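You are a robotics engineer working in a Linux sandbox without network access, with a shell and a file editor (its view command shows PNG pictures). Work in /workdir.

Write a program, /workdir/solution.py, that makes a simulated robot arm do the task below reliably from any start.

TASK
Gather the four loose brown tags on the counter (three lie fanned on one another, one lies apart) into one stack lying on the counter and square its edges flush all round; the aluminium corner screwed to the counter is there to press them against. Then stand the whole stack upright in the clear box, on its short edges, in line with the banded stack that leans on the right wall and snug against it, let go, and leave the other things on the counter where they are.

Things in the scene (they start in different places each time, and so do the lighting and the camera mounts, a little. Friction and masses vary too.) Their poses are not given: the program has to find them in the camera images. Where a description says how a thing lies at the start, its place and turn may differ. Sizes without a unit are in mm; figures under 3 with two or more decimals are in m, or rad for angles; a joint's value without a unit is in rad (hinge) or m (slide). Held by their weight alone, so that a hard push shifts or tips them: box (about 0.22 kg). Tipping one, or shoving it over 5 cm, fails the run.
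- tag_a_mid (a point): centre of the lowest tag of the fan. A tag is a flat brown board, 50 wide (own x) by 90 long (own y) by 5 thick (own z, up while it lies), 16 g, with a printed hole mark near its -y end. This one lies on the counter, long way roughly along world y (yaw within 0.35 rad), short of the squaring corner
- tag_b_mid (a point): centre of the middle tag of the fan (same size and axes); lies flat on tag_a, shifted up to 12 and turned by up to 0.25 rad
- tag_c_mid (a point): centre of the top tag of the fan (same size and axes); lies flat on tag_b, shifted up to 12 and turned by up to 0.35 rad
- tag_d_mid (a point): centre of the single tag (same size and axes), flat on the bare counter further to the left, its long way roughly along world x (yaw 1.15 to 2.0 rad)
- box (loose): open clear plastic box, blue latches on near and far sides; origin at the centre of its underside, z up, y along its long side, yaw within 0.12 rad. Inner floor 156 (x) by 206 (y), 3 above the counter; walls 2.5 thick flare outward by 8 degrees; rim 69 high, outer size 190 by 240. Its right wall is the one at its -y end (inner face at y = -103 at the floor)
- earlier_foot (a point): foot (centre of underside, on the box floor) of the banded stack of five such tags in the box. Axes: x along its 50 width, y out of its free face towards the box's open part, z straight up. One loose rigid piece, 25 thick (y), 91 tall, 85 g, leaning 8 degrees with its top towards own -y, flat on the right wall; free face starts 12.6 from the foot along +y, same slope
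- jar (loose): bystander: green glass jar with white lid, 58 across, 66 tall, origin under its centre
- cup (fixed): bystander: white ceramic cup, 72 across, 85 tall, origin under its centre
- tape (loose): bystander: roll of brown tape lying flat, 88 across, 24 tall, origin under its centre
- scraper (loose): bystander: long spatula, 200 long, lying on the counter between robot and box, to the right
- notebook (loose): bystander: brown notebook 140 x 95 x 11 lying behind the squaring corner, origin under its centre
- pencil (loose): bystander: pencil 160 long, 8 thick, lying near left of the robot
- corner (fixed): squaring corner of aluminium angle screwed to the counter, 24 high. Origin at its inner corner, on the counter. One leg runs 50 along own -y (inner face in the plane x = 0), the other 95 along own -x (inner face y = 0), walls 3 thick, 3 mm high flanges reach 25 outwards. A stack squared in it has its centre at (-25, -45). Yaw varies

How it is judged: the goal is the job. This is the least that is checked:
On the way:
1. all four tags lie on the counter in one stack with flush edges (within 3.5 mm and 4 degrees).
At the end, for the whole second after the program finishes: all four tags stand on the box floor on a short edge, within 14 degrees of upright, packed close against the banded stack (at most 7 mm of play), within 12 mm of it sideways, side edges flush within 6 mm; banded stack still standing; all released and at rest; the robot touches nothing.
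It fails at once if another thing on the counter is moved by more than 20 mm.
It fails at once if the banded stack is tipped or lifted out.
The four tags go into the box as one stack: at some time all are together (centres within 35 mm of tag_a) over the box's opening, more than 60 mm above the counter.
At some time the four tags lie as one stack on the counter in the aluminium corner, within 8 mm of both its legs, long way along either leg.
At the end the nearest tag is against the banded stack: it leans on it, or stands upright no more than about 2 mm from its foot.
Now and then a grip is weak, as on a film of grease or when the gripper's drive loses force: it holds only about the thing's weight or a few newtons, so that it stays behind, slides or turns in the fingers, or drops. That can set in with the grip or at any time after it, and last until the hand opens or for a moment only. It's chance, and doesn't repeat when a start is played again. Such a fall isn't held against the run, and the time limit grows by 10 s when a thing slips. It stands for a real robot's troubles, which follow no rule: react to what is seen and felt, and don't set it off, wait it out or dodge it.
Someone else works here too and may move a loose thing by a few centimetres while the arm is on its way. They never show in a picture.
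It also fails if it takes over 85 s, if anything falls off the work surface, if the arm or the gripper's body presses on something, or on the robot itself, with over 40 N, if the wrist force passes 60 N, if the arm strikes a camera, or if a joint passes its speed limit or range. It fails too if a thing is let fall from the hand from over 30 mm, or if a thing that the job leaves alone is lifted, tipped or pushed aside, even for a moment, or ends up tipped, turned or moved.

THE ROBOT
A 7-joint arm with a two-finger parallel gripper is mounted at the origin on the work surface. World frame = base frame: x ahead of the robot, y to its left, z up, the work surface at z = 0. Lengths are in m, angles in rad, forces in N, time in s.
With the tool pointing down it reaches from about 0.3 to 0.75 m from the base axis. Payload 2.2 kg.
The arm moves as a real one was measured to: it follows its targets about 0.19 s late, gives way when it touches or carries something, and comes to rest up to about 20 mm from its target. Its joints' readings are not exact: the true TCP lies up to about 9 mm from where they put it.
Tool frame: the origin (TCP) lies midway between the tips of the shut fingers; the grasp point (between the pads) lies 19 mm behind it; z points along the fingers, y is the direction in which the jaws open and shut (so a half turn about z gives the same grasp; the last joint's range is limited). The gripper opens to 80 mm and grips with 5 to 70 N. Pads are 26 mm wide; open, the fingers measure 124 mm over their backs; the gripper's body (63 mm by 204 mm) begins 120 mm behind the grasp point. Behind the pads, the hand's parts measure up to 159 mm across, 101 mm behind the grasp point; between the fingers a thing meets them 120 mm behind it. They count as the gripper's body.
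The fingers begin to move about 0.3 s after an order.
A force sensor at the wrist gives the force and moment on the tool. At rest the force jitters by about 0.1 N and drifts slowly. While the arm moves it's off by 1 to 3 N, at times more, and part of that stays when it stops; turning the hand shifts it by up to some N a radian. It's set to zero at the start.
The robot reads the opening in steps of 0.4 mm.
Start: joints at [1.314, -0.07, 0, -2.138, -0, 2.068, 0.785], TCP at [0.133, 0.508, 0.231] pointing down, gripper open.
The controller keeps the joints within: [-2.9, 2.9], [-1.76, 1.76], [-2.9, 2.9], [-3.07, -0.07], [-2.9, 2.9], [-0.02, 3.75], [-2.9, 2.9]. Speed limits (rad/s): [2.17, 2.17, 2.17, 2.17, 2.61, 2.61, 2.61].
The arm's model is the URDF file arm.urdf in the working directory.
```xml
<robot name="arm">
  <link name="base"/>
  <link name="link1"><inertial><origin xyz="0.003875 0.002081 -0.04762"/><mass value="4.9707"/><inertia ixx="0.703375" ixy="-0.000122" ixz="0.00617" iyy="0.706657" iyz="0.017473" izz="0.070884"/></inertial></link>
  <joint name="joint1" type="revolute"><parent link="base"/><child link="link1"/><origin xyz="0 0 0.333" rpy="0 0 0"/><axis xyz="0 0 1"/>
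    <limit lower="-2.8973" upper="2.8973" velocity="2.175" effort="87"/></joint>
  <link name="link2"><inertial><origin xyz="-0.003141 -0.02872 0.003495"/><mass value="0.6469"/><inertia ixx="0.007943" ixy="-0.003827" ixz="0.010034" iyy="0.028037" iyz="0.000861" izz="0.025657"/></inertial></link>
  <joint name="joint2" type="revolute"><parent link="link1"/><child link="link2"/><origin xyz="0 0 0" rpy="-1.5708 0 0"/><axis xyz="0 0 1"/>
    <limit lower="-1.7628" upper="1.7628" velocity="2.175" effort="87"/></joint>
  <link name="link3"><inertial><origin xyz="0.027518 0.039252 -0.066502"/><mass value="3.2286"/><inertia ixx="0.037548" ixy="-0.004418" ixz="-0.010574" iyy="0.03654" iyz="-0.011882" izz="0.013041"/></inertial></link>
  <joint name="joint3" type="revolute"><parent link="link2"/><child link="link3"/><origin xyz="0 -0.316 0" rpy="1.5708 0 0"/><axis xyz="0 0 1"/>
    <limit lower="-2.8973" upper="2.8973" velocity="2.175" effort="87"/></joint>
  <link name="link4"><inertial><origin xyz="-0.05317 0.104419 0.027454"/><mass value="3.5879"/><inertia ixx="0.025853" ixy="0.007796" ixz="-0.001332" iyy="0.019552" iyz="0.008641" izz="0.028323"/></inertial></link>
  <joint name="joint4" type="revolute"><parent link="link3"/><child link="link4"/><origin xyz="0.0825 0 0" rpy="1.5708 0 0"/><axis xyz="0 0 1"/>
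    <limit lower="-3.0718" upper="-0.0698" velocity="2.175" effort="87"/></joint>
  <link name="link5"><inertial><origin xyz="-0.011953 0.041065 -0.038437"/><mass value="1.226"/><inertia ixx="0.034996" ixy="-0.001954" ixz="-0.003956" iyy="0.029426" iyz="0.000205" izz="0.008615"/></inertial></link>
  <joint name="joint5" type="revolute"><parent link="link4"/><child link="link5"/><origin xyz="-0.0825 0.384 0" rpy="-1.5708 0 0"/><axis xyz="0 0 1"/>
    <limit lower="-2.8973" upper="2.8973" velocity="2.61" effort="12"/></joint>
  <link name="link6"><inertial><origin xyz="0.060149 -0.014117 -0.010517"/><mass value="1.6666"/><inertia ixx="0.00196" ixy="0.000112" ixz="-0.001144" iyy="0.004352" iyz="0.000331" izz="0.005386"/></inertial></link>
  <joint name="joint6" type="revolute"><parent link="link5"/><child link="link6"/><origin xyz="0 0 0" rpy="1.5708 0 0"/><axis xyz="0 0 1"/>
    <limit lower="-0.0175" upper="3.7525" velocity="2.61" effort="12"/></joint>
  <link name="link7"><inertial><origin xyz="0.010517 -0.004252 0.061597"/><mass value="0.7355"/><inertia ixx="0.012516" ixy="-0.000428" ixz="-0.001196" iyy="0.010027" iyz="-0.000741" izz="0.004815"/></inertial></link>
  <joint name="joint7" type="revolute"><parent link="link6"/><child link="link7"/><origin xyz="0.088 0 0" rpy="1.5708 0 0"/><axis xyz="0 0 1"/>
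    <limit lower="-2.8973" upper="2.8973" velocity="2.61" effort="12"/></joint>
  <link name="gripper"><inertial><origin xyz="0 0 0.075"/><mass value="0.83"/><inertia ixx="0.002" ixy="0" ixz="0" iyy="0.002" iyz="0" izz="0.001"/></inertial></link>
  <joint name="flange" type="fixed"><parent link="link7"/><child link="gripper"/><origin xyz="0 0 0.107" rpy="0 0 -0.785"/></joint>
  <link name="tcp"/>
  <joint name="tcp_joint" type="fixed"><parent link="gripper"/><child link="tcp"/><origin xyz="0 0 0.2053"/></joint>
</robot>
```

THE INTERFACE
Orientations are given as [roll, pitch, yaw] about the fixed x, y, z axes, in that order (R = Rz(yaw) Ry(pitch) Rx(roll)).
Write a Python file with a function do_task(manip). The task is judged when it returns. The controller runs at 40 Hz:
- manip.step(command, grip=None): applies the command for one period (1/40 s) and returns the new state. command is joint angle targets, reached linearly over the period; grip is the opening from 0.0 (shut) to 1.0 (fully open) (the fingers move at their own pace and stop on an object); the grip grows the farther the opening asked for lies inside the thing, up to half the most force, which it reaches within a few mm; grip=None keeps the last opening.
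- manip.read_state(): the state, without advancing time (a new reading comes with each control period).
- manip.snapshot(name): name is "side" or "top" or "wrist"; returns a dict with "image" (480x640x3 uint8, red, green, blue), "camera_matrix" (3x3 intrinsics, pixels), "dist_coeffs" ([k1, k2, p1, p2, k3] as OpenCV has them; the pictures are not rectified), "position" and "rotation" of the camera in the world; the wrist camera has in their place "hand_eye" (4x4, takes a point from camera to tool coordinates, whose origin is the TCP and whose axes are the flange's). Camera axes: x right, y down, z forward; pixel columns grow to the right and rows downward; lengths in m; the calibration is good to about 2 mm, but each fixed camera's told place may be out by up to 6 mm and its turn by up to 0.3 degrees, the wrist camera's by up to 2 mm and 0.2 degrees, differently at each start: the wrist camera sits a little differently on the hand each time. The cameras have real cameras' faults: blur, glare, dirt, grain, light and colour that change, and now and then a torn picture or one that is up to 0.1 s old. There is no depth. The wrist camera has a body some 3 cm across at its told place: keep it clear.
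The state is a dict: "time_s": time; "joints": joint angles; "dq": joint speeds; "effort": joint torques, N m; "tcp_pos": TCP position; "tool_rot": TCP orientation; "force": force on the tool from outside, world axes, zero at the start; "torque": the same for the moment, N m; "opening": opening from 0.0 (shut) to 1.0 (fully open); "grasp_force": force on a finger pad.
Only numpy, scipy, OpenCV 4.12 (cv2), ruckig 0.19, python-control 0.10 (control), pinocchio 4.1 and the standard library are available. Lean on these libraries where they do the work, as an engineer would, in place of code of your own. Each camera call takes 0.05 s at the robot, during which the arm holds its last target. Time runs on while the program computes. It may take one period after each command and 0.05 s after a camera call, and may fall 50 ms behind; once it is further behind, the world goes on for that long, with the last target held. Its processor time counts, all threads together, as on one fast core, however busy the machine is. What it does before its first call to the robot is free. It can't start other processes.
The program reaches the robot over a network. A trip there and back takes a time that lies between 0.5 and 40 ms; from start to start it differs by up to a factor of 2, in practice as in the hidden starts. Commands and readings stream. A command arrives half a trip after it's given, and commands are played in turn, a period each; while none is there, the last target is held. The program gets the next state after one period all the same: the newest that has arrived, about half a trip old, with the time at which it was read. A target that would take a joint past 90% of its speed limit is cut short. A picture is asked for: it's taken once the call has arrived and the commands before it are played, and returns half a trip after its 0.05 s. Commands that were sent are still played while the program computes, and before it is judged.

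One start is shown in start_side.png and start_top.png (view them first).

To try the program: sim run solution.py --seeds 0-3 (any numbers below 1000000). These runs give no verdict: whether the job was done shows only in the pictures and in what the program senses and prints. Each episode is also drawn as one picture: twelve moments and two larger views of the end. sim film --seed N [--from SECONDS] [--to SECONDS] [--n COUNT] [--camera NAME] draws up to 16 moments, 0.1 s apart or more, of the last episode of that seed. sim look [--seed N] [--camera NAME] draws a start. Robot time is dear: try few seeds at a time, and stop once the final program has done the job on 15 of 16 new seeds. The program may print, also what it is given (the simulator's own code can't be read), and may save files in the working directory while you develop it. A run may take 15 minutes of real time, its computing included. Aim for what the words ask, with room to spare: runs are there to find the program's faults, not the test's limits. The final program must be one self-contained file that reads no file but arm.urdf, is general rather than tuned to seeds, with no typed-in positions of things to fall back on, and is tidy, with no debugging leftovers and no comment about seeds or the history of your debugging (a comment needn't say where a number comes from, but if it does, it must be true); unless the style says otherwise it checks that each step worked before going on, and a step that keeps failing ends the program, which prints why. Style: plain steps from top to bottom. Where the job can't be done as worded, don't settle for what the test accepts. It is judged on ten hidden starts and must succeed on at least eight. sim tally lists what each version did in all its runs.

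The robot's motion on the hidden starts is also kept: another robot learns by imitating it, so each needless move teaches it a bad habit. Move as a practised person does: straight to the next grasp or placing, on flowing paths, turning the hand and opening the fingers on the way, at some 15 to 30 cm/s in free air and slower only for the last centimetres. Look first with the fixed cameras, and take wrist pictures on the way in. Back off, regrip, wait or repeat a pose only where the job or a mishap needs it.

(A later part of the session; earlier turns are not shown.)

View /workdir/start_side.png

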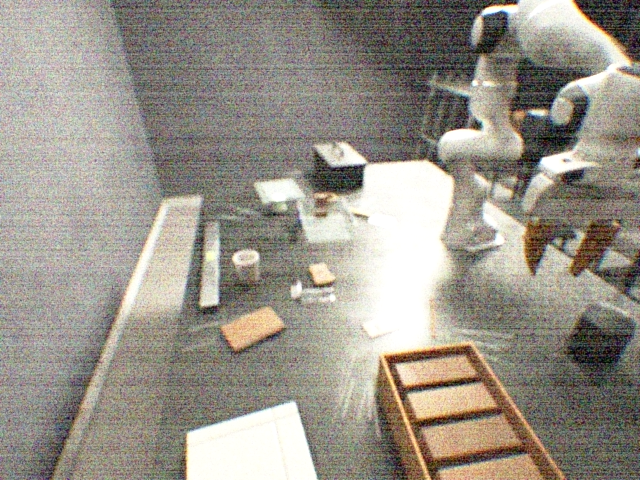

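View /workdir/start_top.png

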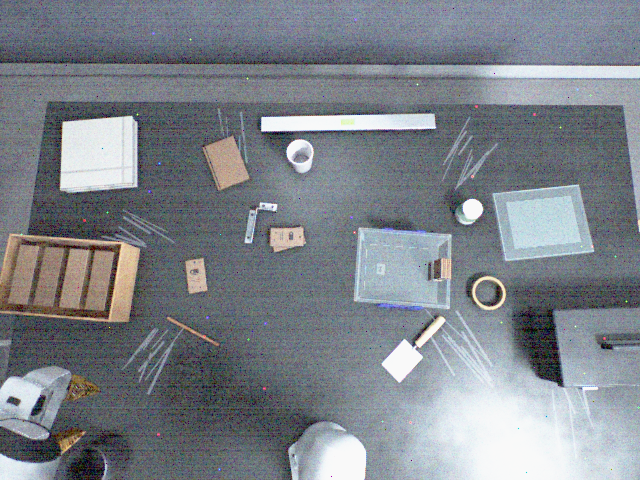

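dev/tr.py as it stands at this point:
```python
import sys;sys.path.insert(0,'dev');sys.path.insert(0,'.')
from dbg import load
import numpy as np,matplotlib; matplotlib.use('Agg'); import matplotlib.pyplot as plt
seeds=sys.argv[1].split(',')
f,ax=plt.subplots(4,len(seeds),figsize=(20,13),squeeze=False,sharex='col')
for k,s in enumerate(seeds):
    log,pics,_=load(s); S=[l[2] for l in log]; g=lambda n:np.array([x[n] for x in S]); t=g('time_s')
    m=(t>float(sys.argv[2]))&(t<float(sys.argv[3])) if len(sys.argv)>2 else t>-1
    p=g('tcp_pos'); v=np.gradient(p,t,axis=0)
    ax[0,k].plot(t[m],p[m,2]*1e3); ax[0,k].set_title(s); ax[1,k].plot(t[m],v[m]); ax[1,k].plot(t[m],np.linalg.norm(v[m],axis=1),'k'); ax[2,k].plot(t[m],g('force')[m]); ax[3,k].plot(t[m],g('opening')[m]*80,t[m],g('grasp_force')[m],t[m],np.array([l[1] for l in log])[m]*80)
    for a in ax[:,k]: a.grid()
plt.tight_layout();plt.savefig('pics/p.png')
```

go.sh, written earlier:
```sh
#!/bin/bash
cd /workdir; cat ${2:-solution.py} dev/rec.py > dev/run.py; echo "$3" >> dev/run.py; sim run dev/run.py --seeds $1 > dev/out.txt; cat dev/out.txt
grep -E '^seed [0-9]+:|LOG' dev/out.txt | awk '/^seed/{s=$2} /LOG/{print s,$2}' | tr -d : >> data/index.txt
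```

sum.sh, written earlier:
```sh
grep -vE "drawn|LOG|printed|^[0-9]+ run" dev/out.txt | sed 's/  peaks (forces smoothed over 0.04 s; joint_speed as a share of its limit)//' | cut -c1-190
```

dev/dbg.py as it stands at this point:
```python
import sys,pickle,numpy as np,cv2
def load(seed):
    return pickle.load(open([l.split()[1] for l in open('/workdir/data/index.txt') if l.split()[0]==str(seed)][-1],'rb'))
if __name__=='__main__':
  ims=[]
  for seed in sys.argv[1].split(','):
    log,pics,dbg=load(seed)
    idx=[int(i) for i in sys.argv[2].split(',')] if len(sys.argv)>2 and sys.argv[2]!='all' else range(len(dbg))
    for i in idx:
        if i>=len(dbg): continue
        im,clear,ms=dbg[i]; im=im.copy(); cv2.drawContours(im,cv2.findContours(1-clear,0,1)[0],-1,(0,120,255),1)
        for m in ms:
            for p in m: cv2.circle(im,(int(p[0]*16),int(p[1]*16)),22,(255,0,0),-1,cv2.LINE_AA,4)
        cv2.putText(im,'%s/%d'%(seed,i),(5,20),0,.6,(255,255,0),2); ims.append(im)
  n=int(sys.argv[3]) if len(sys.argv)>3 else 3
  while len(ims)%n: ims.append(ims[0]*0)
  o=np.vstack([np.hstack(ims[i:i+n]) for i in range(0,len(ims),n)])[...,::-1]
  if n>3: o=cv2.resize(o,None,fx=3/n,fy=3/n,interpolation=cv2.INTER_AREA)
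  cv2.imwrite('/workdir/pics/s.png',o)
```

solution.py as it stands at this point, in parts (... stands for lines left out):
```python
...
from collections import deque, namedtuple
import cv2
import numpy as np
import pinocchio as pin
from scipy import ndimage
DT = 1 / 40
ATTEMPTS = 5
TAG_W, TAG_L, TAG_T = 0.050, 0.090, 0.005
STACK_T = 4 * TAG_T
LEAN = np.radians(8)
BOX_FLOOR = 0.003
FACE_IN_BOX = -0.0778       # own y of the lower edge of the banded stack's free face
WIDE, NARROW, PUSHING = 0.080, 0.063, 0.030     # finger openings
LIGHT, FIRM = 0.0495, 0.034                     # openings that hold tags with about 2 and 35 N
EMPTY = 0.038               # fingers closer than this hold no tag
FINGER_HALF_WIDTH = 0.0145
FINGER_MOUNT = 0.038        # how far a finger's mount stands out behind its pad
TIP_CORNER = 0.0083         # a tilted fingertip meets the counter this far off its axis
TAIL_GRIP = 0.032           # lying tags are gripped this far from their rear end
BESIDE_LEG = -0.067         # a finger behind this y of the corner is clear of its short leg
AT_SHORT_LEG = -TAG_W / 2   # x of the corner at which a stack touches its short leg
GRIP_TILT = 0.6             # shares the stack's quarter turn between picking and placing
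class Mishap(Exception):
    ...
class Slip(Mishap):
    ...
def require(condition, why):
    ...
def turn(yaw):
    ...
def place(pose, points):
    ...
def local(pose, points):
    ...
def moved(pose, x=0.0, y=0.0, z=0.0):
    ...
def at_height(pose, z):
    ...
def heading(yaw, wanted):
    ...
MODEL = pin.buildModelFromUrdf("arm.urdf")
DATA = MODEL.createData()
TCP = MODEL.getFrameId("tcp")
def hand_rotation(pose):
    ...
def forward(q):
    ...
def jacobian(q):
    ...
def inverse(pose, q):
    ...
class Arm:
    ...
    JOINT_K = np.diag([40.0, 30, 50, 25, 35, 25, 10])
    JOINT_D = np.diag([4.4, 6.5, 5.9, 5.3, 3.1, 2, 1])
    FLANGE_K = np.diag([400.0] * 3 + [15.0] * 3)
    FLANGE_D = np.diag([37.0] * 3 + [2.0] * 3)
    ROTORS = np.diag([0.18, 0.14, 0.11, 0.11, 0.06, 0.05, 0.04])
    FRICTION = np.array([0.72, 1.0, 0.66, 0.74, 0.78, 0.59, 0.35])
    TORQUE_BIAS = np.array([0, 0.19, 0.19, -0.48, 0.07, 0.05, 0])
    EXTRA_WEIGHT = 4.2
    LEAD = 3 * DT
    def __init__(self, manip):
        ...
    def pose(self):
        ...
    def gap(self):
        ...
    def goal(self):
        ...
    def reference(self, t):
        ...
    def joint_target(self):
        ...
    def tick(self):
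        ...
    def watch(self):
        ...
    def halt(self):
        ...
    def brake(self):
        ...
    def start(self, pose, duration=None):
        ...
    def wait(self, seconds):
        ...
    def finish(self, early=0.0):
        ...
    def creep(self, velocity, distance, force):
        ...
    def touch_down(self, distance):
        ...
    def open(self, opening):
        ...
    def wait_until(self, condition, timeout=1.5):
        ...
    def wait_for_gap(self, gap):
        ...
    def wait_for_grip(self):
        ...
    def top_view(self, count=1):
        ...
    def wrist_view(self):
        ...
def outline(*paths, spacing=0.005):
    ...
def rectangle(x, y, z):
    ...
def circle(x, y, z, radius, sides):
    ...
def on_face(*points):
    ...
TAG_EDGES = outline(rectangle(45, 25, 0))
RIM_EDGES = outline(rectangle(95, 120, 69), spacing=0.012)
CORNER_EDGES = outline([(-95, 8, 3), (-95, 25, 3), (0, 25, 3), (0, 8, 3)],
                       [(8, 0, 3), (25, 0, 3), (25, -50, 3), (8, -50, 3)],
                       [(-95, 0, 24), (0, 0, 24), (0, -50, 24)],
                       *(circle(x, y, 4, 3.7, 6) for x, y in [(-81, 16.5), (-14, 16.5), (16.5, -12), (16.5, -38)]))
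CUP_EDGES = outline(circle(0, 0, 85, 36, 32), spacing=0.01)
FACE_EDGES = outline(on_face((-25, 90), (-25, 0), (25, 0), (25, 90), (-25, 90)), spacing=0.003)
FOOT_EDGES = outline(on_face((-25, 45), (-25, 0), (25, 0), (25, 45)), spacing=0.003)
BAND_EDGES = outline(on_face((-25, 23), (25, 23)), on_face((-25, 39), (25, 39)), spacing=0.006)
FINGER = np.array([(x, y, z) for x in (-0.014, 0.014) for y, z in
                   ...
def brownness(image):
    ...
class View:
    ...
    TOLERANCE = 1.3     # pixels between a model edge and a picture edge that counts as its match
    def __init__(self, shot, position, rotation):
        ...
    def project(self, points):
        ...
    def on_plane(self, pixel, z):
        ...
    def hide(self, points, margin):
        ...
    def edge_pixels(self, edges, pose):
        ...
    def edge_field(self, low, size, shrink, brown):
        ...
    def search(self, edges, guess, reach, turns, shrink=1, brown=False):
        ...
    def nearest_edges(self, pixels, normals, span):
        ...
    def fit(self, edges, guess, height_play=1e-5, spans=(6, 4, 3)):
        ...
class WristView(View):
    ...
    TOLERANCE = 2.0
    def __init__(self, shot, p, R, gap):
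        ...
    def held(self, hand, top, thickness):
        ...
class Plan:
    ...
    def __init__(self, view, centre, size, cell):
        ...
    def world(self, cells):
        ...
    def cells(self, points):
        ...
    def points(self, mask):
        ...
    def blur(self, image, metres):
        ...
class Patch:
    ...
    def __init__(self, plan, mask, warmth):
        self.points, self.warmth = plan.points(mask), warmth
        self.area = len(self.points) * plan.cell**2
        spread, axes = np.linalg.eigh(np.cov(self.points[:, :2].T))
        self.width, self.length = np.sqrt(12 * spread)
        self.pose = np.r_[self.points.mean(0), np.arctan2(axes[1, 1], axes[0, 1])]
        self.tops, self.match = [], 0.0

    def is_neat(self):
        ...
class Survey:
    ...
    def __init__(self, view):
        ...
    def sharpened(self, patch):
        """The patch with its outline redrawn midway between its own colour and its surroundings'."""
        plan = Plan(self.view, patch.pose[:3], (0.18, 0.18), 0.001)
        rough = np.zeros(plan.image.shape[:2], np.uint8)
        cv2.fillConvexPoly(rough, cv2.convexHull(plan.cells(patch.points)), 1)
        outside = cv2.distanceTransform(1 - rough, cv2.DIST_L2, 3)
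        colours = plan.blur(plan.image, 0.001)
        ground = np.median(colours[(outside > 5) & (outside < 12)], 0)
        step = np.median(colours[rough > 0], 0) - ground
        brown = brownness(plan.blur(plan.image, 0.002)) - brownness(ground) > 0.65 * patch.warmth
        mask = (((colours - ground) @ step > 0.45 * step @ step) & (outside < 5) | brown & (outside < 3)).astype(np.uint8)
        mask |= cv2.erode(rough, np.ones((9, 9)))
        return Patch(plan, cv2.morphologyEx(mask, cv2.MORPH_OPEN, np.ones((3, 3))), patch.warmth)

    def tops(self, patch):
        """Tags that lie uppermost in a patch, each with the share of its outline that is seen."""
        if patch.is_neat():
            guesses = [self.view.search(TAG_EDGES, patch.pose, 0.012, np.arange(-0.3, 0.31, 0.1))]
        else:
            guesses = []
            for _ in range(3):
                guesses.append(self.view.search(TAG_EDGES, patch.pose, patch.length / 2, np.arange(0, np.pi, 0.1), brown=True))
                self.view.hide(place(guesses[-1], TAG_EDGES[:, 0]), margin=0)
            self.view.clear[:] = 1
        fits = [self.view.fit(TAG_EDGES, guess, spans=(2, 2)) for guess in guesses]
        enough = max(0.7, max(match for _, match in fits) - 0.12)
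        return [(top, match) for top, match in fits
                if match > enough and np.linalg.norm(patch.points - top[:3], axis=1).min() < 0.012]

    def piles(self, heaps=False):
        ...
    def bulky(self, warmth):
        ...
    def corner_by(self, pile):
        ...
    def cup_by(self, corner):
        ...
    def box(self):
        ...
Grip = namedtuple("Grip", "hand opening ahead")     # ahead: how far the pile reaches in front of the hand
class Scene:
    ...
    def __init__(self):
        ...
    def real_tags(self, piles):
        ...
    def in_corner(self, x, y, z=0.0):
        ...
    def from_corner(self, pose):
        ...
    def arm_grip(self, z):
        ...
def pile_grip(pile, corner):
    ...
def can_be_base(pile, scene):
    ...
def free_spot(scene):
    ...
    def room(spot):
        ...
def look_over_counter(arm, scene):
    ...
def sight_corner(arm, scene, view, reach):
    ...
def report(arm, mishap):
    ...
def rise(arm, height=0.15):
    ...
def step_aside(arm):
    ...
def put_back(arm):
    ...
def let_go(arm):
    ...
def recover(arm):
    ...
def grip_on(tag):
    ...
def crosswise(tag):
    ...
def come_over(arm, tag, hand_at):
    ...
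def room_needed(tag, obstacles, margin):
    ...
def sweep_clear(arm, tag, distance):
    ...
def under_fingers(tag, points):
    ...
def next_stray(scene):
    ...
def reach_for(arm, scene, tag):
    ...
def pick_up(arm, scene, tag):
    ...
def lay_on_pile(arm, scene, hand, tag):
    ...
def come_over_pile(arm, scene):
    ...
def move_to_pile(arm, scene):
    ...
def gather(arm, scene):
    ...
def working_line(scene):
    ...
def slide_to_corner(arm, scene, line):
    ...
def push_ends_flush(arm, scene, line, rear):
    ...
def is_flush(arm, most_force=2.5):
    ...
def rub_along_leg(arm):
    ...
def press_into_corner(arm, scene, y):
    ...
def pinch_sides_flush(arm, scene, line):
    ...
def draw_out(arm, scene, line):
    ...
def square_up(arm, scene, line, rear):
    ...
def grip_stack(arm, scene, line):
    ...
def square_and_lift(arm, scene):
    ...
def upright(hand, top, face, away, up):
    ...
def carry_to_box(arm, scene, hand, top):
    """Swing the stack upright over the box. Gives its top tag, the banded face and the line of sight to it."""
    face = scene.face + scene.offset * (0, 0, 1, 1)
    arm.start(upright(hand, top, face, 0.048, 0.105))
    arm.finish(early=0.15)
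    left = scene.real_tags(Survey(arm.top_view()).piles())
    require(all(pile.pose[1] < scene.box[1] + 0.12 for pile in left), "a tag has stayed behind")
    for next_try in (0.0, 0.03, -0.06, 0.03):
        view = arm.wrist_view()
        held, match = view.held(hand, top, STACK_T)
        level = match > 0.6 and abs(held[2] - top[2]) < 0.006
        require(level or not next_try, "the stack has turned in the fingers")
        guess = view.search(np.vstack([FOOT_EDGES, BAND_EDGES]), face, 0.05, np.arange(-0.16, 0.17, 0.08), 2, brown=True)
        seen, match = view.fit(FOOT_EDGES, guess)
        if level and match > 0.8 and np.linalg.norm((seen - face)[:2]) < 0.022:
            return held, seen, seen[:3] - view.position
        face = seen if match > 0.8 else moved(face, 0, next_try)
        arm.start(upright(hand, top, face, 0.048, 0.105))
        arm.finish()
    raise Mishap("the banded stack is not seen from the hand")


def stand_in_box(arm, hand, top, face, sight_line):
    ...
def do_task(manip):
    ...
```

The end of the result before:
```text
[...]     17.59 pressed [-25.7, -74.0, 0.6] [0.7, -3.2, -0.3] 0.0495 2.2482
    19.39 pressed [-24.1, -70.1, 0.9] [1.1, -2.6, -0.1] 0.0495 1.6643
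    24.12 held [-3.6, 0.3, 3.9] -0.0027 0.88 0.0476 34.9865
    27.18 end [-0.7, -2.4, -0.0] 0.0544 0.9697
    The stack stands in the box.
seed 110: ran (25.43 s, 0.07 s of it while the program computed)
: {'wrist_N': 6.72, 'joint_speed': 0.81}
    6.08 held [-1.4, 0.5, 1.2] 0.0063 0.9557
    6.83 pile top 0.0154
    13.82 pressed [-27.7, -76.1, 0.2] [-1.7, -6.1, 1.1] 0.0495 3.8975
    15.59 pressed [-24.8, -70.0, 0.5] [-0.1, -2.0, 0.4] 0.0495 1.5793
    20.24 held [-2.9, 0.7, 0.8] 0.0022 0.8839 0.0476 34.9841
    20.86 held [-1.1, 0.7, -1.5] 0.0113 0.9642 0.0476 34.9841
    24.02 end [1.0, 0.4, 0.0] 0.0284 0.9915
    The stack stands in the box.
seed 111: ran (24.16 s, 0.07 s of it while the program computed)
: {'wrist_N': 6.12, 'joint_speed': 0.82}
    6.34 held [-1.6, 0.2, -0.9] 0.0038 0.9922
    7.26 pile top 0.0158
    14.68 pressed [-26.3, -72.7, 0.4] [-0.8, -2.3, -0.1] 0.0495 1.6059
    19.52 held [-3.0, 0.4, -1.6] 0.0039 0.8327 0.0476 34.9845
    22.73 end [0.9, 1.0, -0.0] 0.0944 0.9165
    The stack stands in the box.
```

```bash
cd /workdir && cat > dev/snug.py <<'EOF'
import sys;sys.path.insert(0,'dev')
from dbg import load
import numpy as np,cv2
ims=[]
for s in sys.argv[1].split(','):
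    log,pics,dbg=load(s); cmd=np.array([l[1] for l in log])*80; F=np.array([l[2]['force'] for l in log])
    j=np.flatnonzero(np.abs(cmd-34)<.1)[-1]
    print(s,'Fy before release',(F[j+4:j+11].mean(0)-F[j+20:j+26].mean(0)).round(1))
    im,_,ms=dbg[-2]; p=ms[0]; c=np.array([p[:,0].mean(),p[:,1].max()]).astype(int)
    im=cv2.resize(im[c[1]-15:c[1]+50,c[0]-70:c[0]+70],None,fx=3.3,fy=3.3,interpolation=cv2.INTER_CUBIC); cv2.putText(im,s,(5,20),0,.7,(255,255,0),2); ims.append(im)
while len(ims)%4: ims.append(ims[0]*0)
cv2.imwrite('pics/s.png',np.vstack([np.hstack(ims[i:i+4]) for i in range(0,len(ims),4)])[...,::-1])
EOF
python3 dev/snug.py 1,110,111,109,106,104,26,107,105,103,101,102; python3 dev/dbg.py 110 -8,-7,-6,-5,-4,-3 3 2>/dev/null; cp pics/s.png pics/a.png; python3 dev/snug.py 1,110,111,109,106,104,26,107,105,103,101,102 >/dev/null; grep -A12 -E "^ +20.24|seed 110" dev/out.txt | grep face
```

View /workdir/pics/s.png

```text
1 Fy before release [ 0.5  1.8 -0.8]
110 Fy before release [-0.4  1.3 -0.3]
111 Fy before release [-0.5  1.2  0.1]
109 Fy before release [-0.   1.1 -0.7]
106 Fy before release [-0.6  1.3 -0.3]
104 Fy before release [-0.2  1.  -0.7]
26 Fy before release [-0.6  1.2 -0.1]
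107 Fy before release [-0.5  1.7  0.1]
105 Fy before release [-0.7  1.7  0.3]
103 Fy before release [-0.1  2.  -0.3]
101 Fy before release [-0.5  2.4 -0.4]
    20.24 face [610.7, -251.4, 7.1, 40.7] 0.994 [24.7, -1.4, 0.0, 18.1]
    20.86 face [610.4, -252.0, 7.1, 27.4] 0.9944 [-0.3, -0.6, 0.0, -13.3]
Traceback (most recent call last):
  File "/workdir/dev/snug.py", line 7, in <module>
    j=np.flatnonzero(np.abs(cmd-34)<.1)[-1]
      ~~~~~~~~~~~~~~~~~~~~~~~~~~~~~~~~~^^^^
IndexError: index -1 is out of bounds for axis 0 with size 0
Traceback (most recent call last):
  File "/workdir/dev/snug.py", line 7, in <module>
    j=np.flatnonzero(np.abs(cmd-34)<.1)[-1]
      ~~~~~~~~~~~~~~~~~~~~~~~~~~~~~~~~~^^^^
IndexError: index -1 is out of bounds for axis 0 with size 0
```

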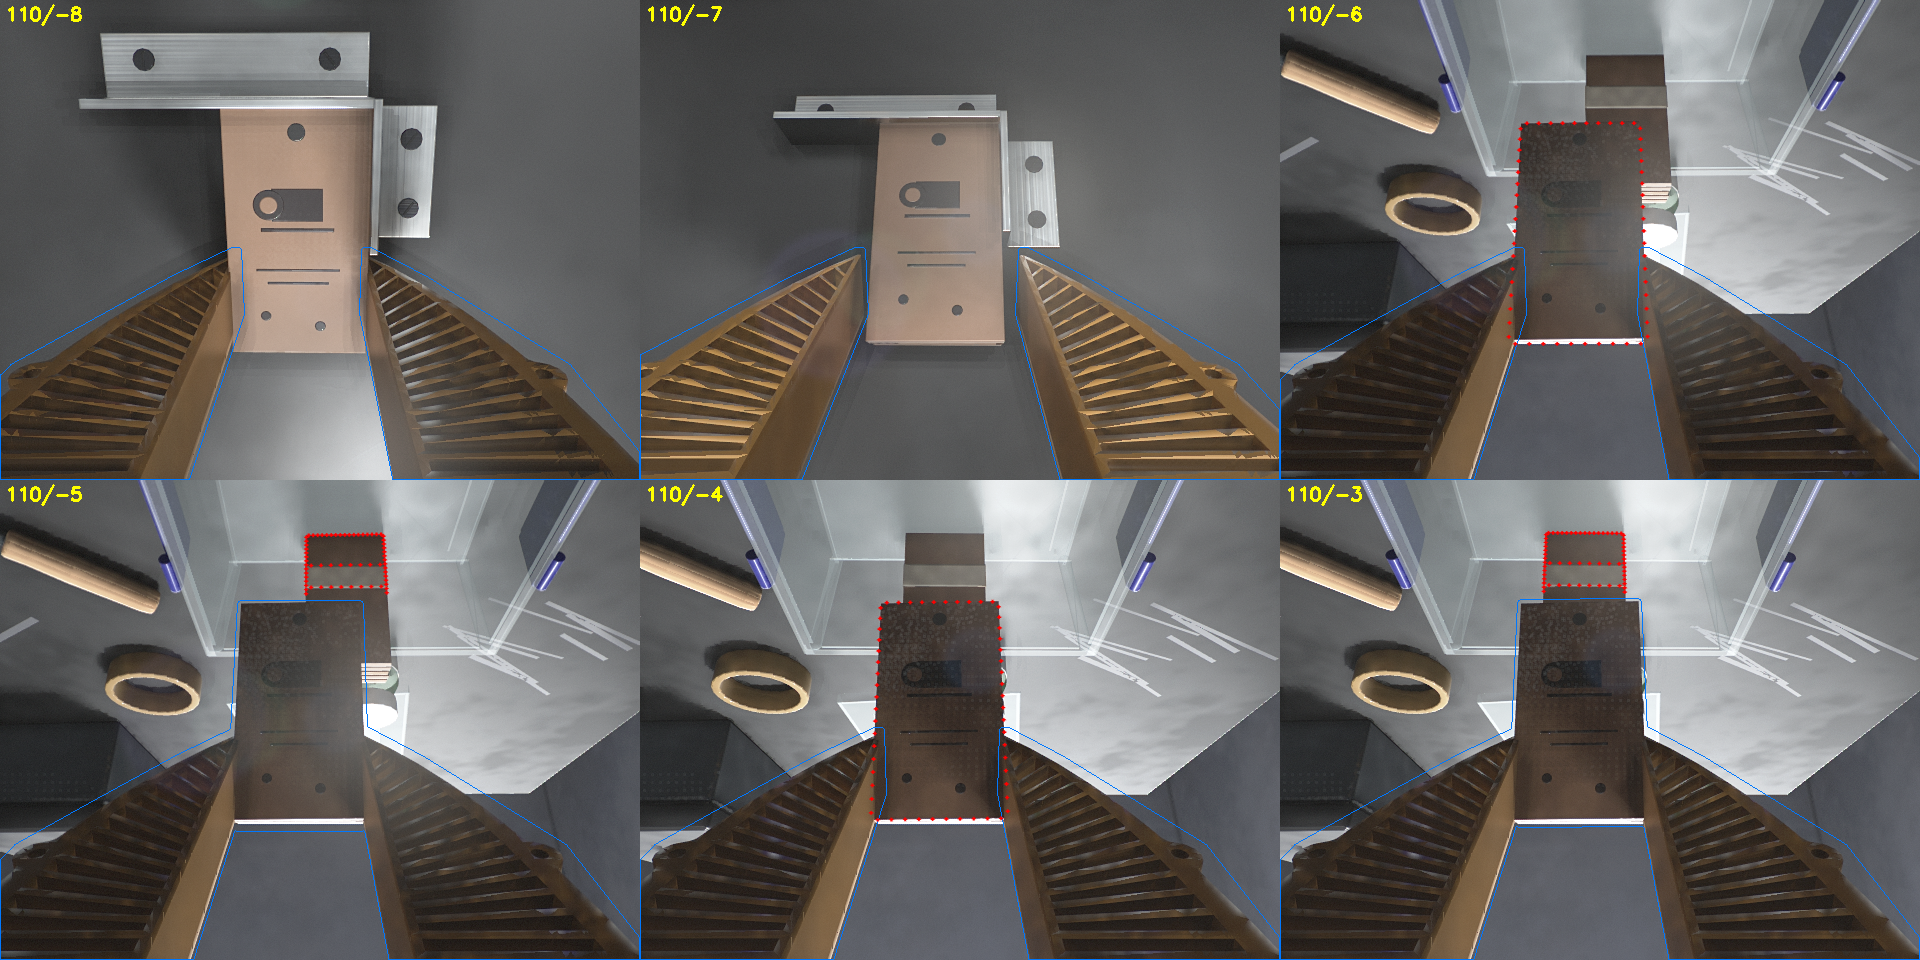

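```bash
cd /workdir && sed -i 's/np.linalg.norm((seen - face)\[:2\]) < 0.022/np.linalg.norm((seen - face)[:2]) < 0.035/' dev/main.py && python3 - <<'EOF'
exec(open('/workdir/dev/ed.py').read())
rep('''        mask = (((colours - ground) @ step > 0.45 * step @ step) & (outside < 5) | brown & (outside < 3)).astype(np.uint8)
''','''        alike = (colours - ground) @ step > 0.45 * step @ step
        mask = (alike & (outside < 5) | brown & (outside < 3)).astype(np.uint8)
''')
rep('''                guesses.append(self.view.search(TAG_EDGES, patch.pose, patch.length / 2, np.arange(0, np.pi, 0.1), brown=True))
''','''                turns = np.arange(0, np.pi, 0.1)
                guesses.append(self.view.search(TAG_EDGES, patch.pose, patch.length / 2, turns, brown=True))
''')
rep('''            guesses = []
            for _ in range(3):
                turns = np.arange(0, np.pi, 0.1)
''','''            guesses, turns = [], np.arange(0, np.pi, 0.1)
            for _ in range(3):
''')
rep('''        self.tops, self.match = [], 0.0
''','''        self.tops, self.match = [], 0.0     # the uppermost tags found in it, and the best of their matches
''')
save()
EOF
grep -v '#D$' dev/main.py > solution.py; python3 -m pyflakes solution.py; sed -n 1,48p solution.py; grep -n -B3 -A3 '^# ---' solution.py | grep -c . ; sim run solution.py --seeds 200-207
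```

```text
"""Gather four tags, square them in the aluminium corner and stand them in the clear box.

Poses of things are (x, y, z, yaw); poses of the hand are (x, y, z, yaw, tilt). Units: m, rad, N, s.
A lying tag's pose is the middle of its upper face, with own x along its long way.
"""
from collections import deque, namedtuple

import cv2
import numpy as np
import pinocchio as pin
from scipy import ndimage

DT = 1 / 40
ATTEMPTS = 5

TAG_W, TAG_L, TAG_T = 0.050, 0.090, 0.005
STACK_T = 4 * TAG_T
LEAN = np.radians(8)
BOX_FLOOR = 0.003
FACE_IN_BOX = -0.0778       # own y of the lower edge of the banded stack's free face

WIDE, NARROW, PUSHING = 0.080, 0.063, 0.030     # finger openings
LIGHT, FIRM = 0.0495, 0.034                     # openings that hold tags with about 2 and 35 N
EMPTY = 0.038               # fingers closer than this hold no tag
FINGER_HALF_WIDTH = 0.0145
FINGER_MOUNT = 0.038        # how far a finger's mount stands out behind its pad
TIP_CORNER = 0.0083         # a tilted fingertip meets the counter this far off its axis
TAIL_GRIP = 0.032           # lying tags are gripped this far from their rear end
BESIDE_LEG = -0.067         # a finger behind this y of the corner is clear of its short leg
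AT_SHORT_LEG = -TAG_W / 2   # x of the corner at which a stack touches its short leg
GRIP_TILT = 0.6             # shares the stack's quarter turn between picking and placing


class Mishap(Exception):
    """A step did not do what it should have."""


class Slip(Mishap):
    """A grip failed while the hand was still over the place where it was taken."""


def require(condition, why):
    if not condition:
        raise Mishap(why)


# ---------------------------------------------------------------- geometry

71
seed 200: ran (25.18 s, 0.06 s of it while the program computed)
  peaks (forces smoothed over 0.04 s; joint_speed as a share of its limit): {'wrist_N': 7.83, 'joint_speed': 0.8}
  printed:
    The stack stands in the box.
seed 201: ran (25.31 s)
  peaks (forces smoothed over 0.04 s; joint_speed as a share of its limit): {'wrist_N': 5.53, 'joint_speed': 0.74}
  printed:
    The stack stands in the box.
seed 202: ran (38.52 s, 0.12 s of it while the program computed)
  peaks (forces smoothed over 0.04 s; joint_speed as a share of its limit): {'wrist_N': 15.97, 'joint_speed': 0.81}
  printed:
    At 8.0 s: the hand ran into something.
    The stack stands in the box.
seed 203: ran (25.71 s)
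  peaks (forces smoothed over 0.04 s; joint_speed as a share of its limit): {'wrist_N': 5.33, 'joint_speed': 0.8}; upsets: ['tag_d was moved 23 mm at 1.9 s']
  printed:
    The stack stands in the box.
seed 204: ran (34.19 s)
  peaks (forces smoothed over 0.04 s; joint_speed as a share of its limit): {'wrist_N': 7.26, 'joint_speed': 0.78}
  printed:
    At 7.8 s: the grip slipped on lifting.
    The stack stands in the box.
seed 205: ran (25.28 s)
  peaks (forces smoothed over 0.04 s; joint_speed as a share of its limit): {'wrist_N': 7.31, 'joint_speed': 0.79}; upsets: ['tag_d was moved 21 mm at 1.4 s']
  printed:
    The stack stands in the box.
seed 206: ran (25.28 s)
  peaks (forces smoothed over 0.04 s; joint_speed as a share of its limit): {'wrist_N': 6.52, 'joint_speed': 0.79}; upsets: ['tag_d was moved 22 mm at 1.5 s']
  printed:
    The stack stands in the box.
seed 207: ran (33.47 s)
  peaks (forces smoothed over 0.04 s; joint_speed as a share of its limit): {'wrist_N': 10.27, 'joint_speed': 0.75}; upsets: ['tag_d was moved 16 mm at 1.0 s']
  printed:
    At 18.4 s: the grip slipped on lifting.
    The stack stands in the box.
seed 200 drawn, picture: /workdir/pics/film_121_200.png
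seed 201 drawn, picture: /workdir/pics/film_121_201.png
seed 202 drawn, picture: /workdir/pics/film_121_202.png
seed 203 drawn, picture: /workdir/pics/film_121_203.png
seed 204 drawn, picture: /workdir/pics/film_121_204.png
seed 205 drawn, picture: /workdir/pics/film_121_205.png
seed 206 drawn, picture: /workdir/pics/film_121_206.png
seed 207 drawn, picture: /workdir/pics/film_121_207.png
8 run
```

View /workdir/pics/film_121_202.png

```bash
cd /workdir && sim tally | tail -4; sim film --seed 202 --from 6.4 --to 8.6 --n 12 --camera wrist
```

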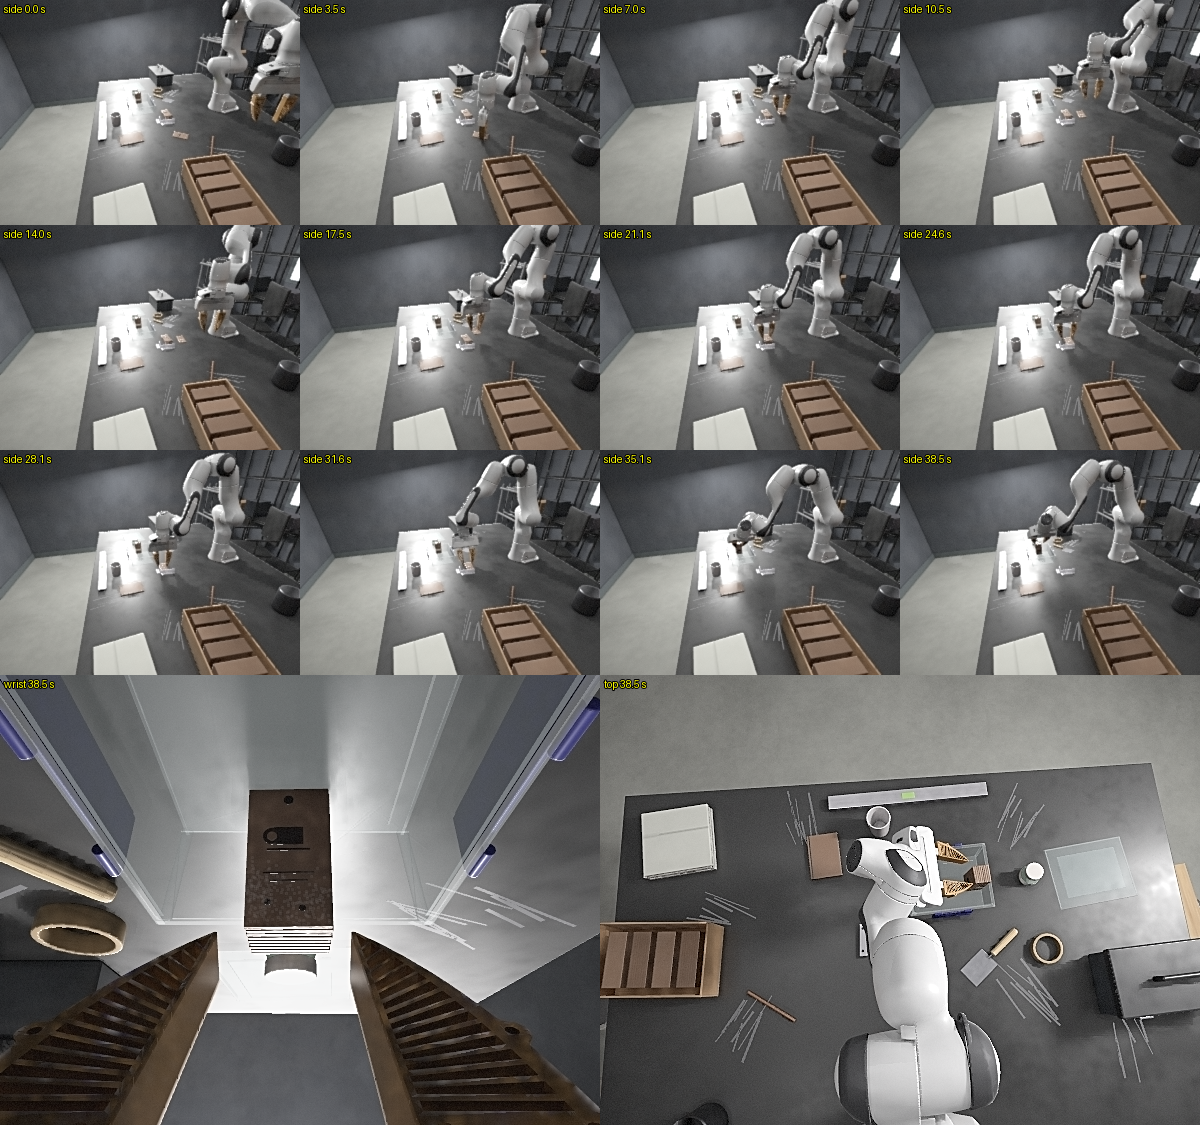

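```text
version 22, dev/run.py: 1 runs, on seeds 108; peak wrist force 14 N, highest fall 77 mm, largest shift of a thing to be left alone 0 mm
version 23, dev/run.py: 1 runs, on seeds 109; peak wrist force 8 N, highest fall 39 mm, largest shift of a thing to be left alone 0 mm
version 24, dev/run.py: 3 runs, on seeds 1,110-111; peak wrist force 7 N, highest fall 0 mm, largest shift of a thing to be left alone 0 mm
version 25, solution.py as it stands: 8 runs, on seeds 200-207; peak wrist force 16 N, highest fall 1 mm, largest shift of a thing to be left alone 0 mm
picture: /workdir/pics/part_4_202.png
```

View /workdir/pics/part_4_202.png

```bash
cd /workdir && dev/go.sh 202 dev/main.py >/dev/null; bash dev/sum.sh | head -24; python3 dev/tr.py 202 5 11; python3 dev/dbg.py 202 0,1,2,3,4,5 3
```

View /workdir/pics/p.png

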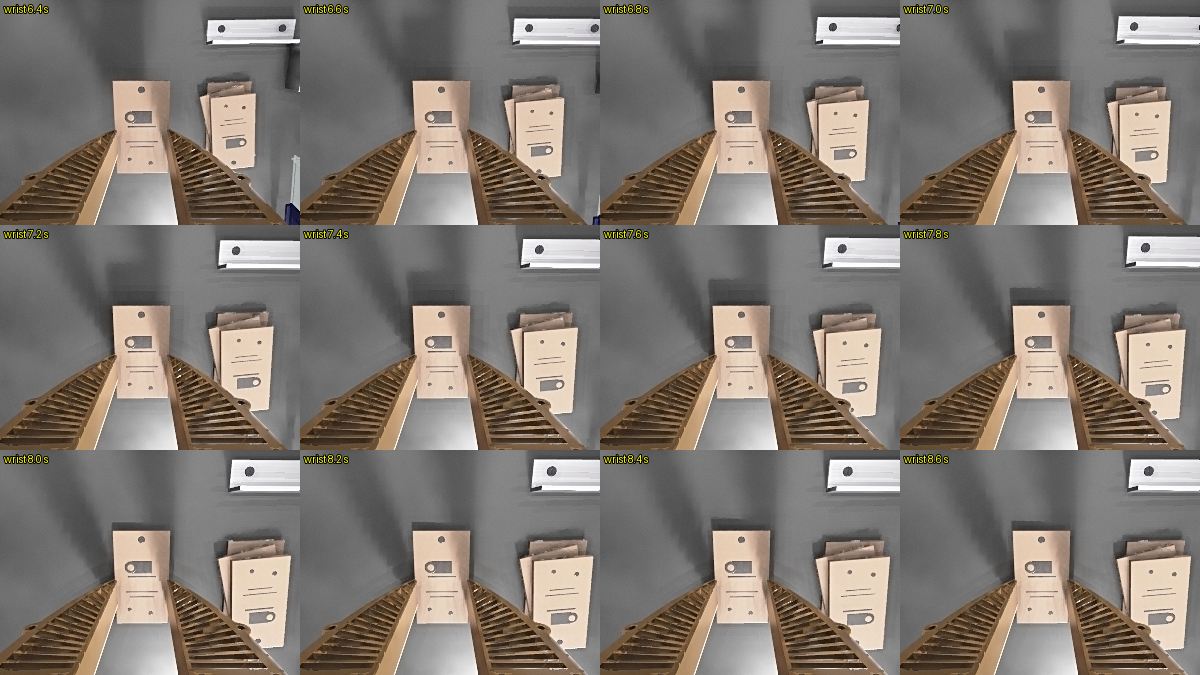

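```text
seed 202: ran (53.0 s, 0.49 s of it while the program computed)
: {'wrist_N': 16.1, 'joint_speed': 0.8}
    0.00 survey [298.5, 14.6, 0.0, 1535.7, 0.0] 0.063 0.068 line -0.068 [412.0, 256.0, 10.0, 2577.0, True, 0.99, 53, 92] [426.0, -2.0, 10.0, 1624.0, True, 0.97, 58, 107] [491.5, 95.9, 0.0, -
    2.27 tag [417.9, 264.5, 8.0, -542.0] 0.9972 top-wrist [6.4, 8.1, 3.0, 22.2]
    3.86 gripped [406.9, 270.5, 3.8, -545.8, -0.3] vis 0.0043 1 0.0464 35.0522 [298.5, 14.6, 0.0, 1535.7, 0.0]
    6.18 held [-1.6, 1.3, -1.1] -0.0007 0.9815
    6.18 corner [493.1, 99.6, 7.9, -12.2] 0.9142 [1.6, 3.8, 7.9, 22.9]
    At 8.1 s: the hand ran into something.
    12.31 survey [335.9, -61.8, 0.0, 1535.7, 0.0] 0.063 0.068 line -0.068 [318.0, 25.0, 10.0, 1530.0, True, 0.99, 53, 92] [426.0, -1.0, 10.0, 1632.0, True, 0.97, 58, 105] [491.5, 95.9, 0.0, 
    15.24 tag [322.6, 25.4, 7.3, 1557.8] 0.9971 top-wrist [4.7, 0.2, 2.3, 27.6]
    16.80 gripped [323.5, 11.8, 2.8, 1557.5, -0.2] vis 0.0045 1 0.0464 35.0293 [335.9, -61.8, 0.0, 1535.7, 0.0]
    17.88 held [1.4, 1.4, -0.6] 0.0013 0.9846
    17.88 corner [479.0, 96.1, 3.8, 119.4] 0.0705 [-12.5, 0.2, 3.8, 154.5]
    19.39 pile top -0.0004
    21.54 tag [431.1, -1.6, 17.6, 1654.7] 0.9708 top-wrist [4.7, -0.6, 12.6, 22.3]
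    23.51 gripped [431.9, -14.4, 3.5, 1654.6, -0.3] vis 0.0141 2 0.0483 33.6304 [335.9, -61.8, 0.0, 1535.7, 0.0]
    24.71 held [1.7, 1.1, 4.9] -0.0176 0.9782
    24.71 corner [473.4, 96.2, 3.7, -242.4] 0.0444 [-18.1, 0.3, 3.7, -207.3]
    25.97 pile top 0.005
    29.99 survey [335.7, -63.3, 10.0, 1607.6, 0.0] 0.0721 0.0782 line -0.0678 [491.5, 95.9, 0.0, -35.1] [593.4, -225.2, 3.0, 45.8]
    33.28 corner [469.4, 94.8, 3.4, 152.6] 0.2405 [-22.1, -1.1, 3.4, 187.7]
    34.33 floor -0.0006
    34.98 squeezed 0.0483 34.3749
    35.90 corner [493.9, 97.7, 3.6, -14.8] 0.8358 [2.4, 1.9, 3.6, 20.3]
```

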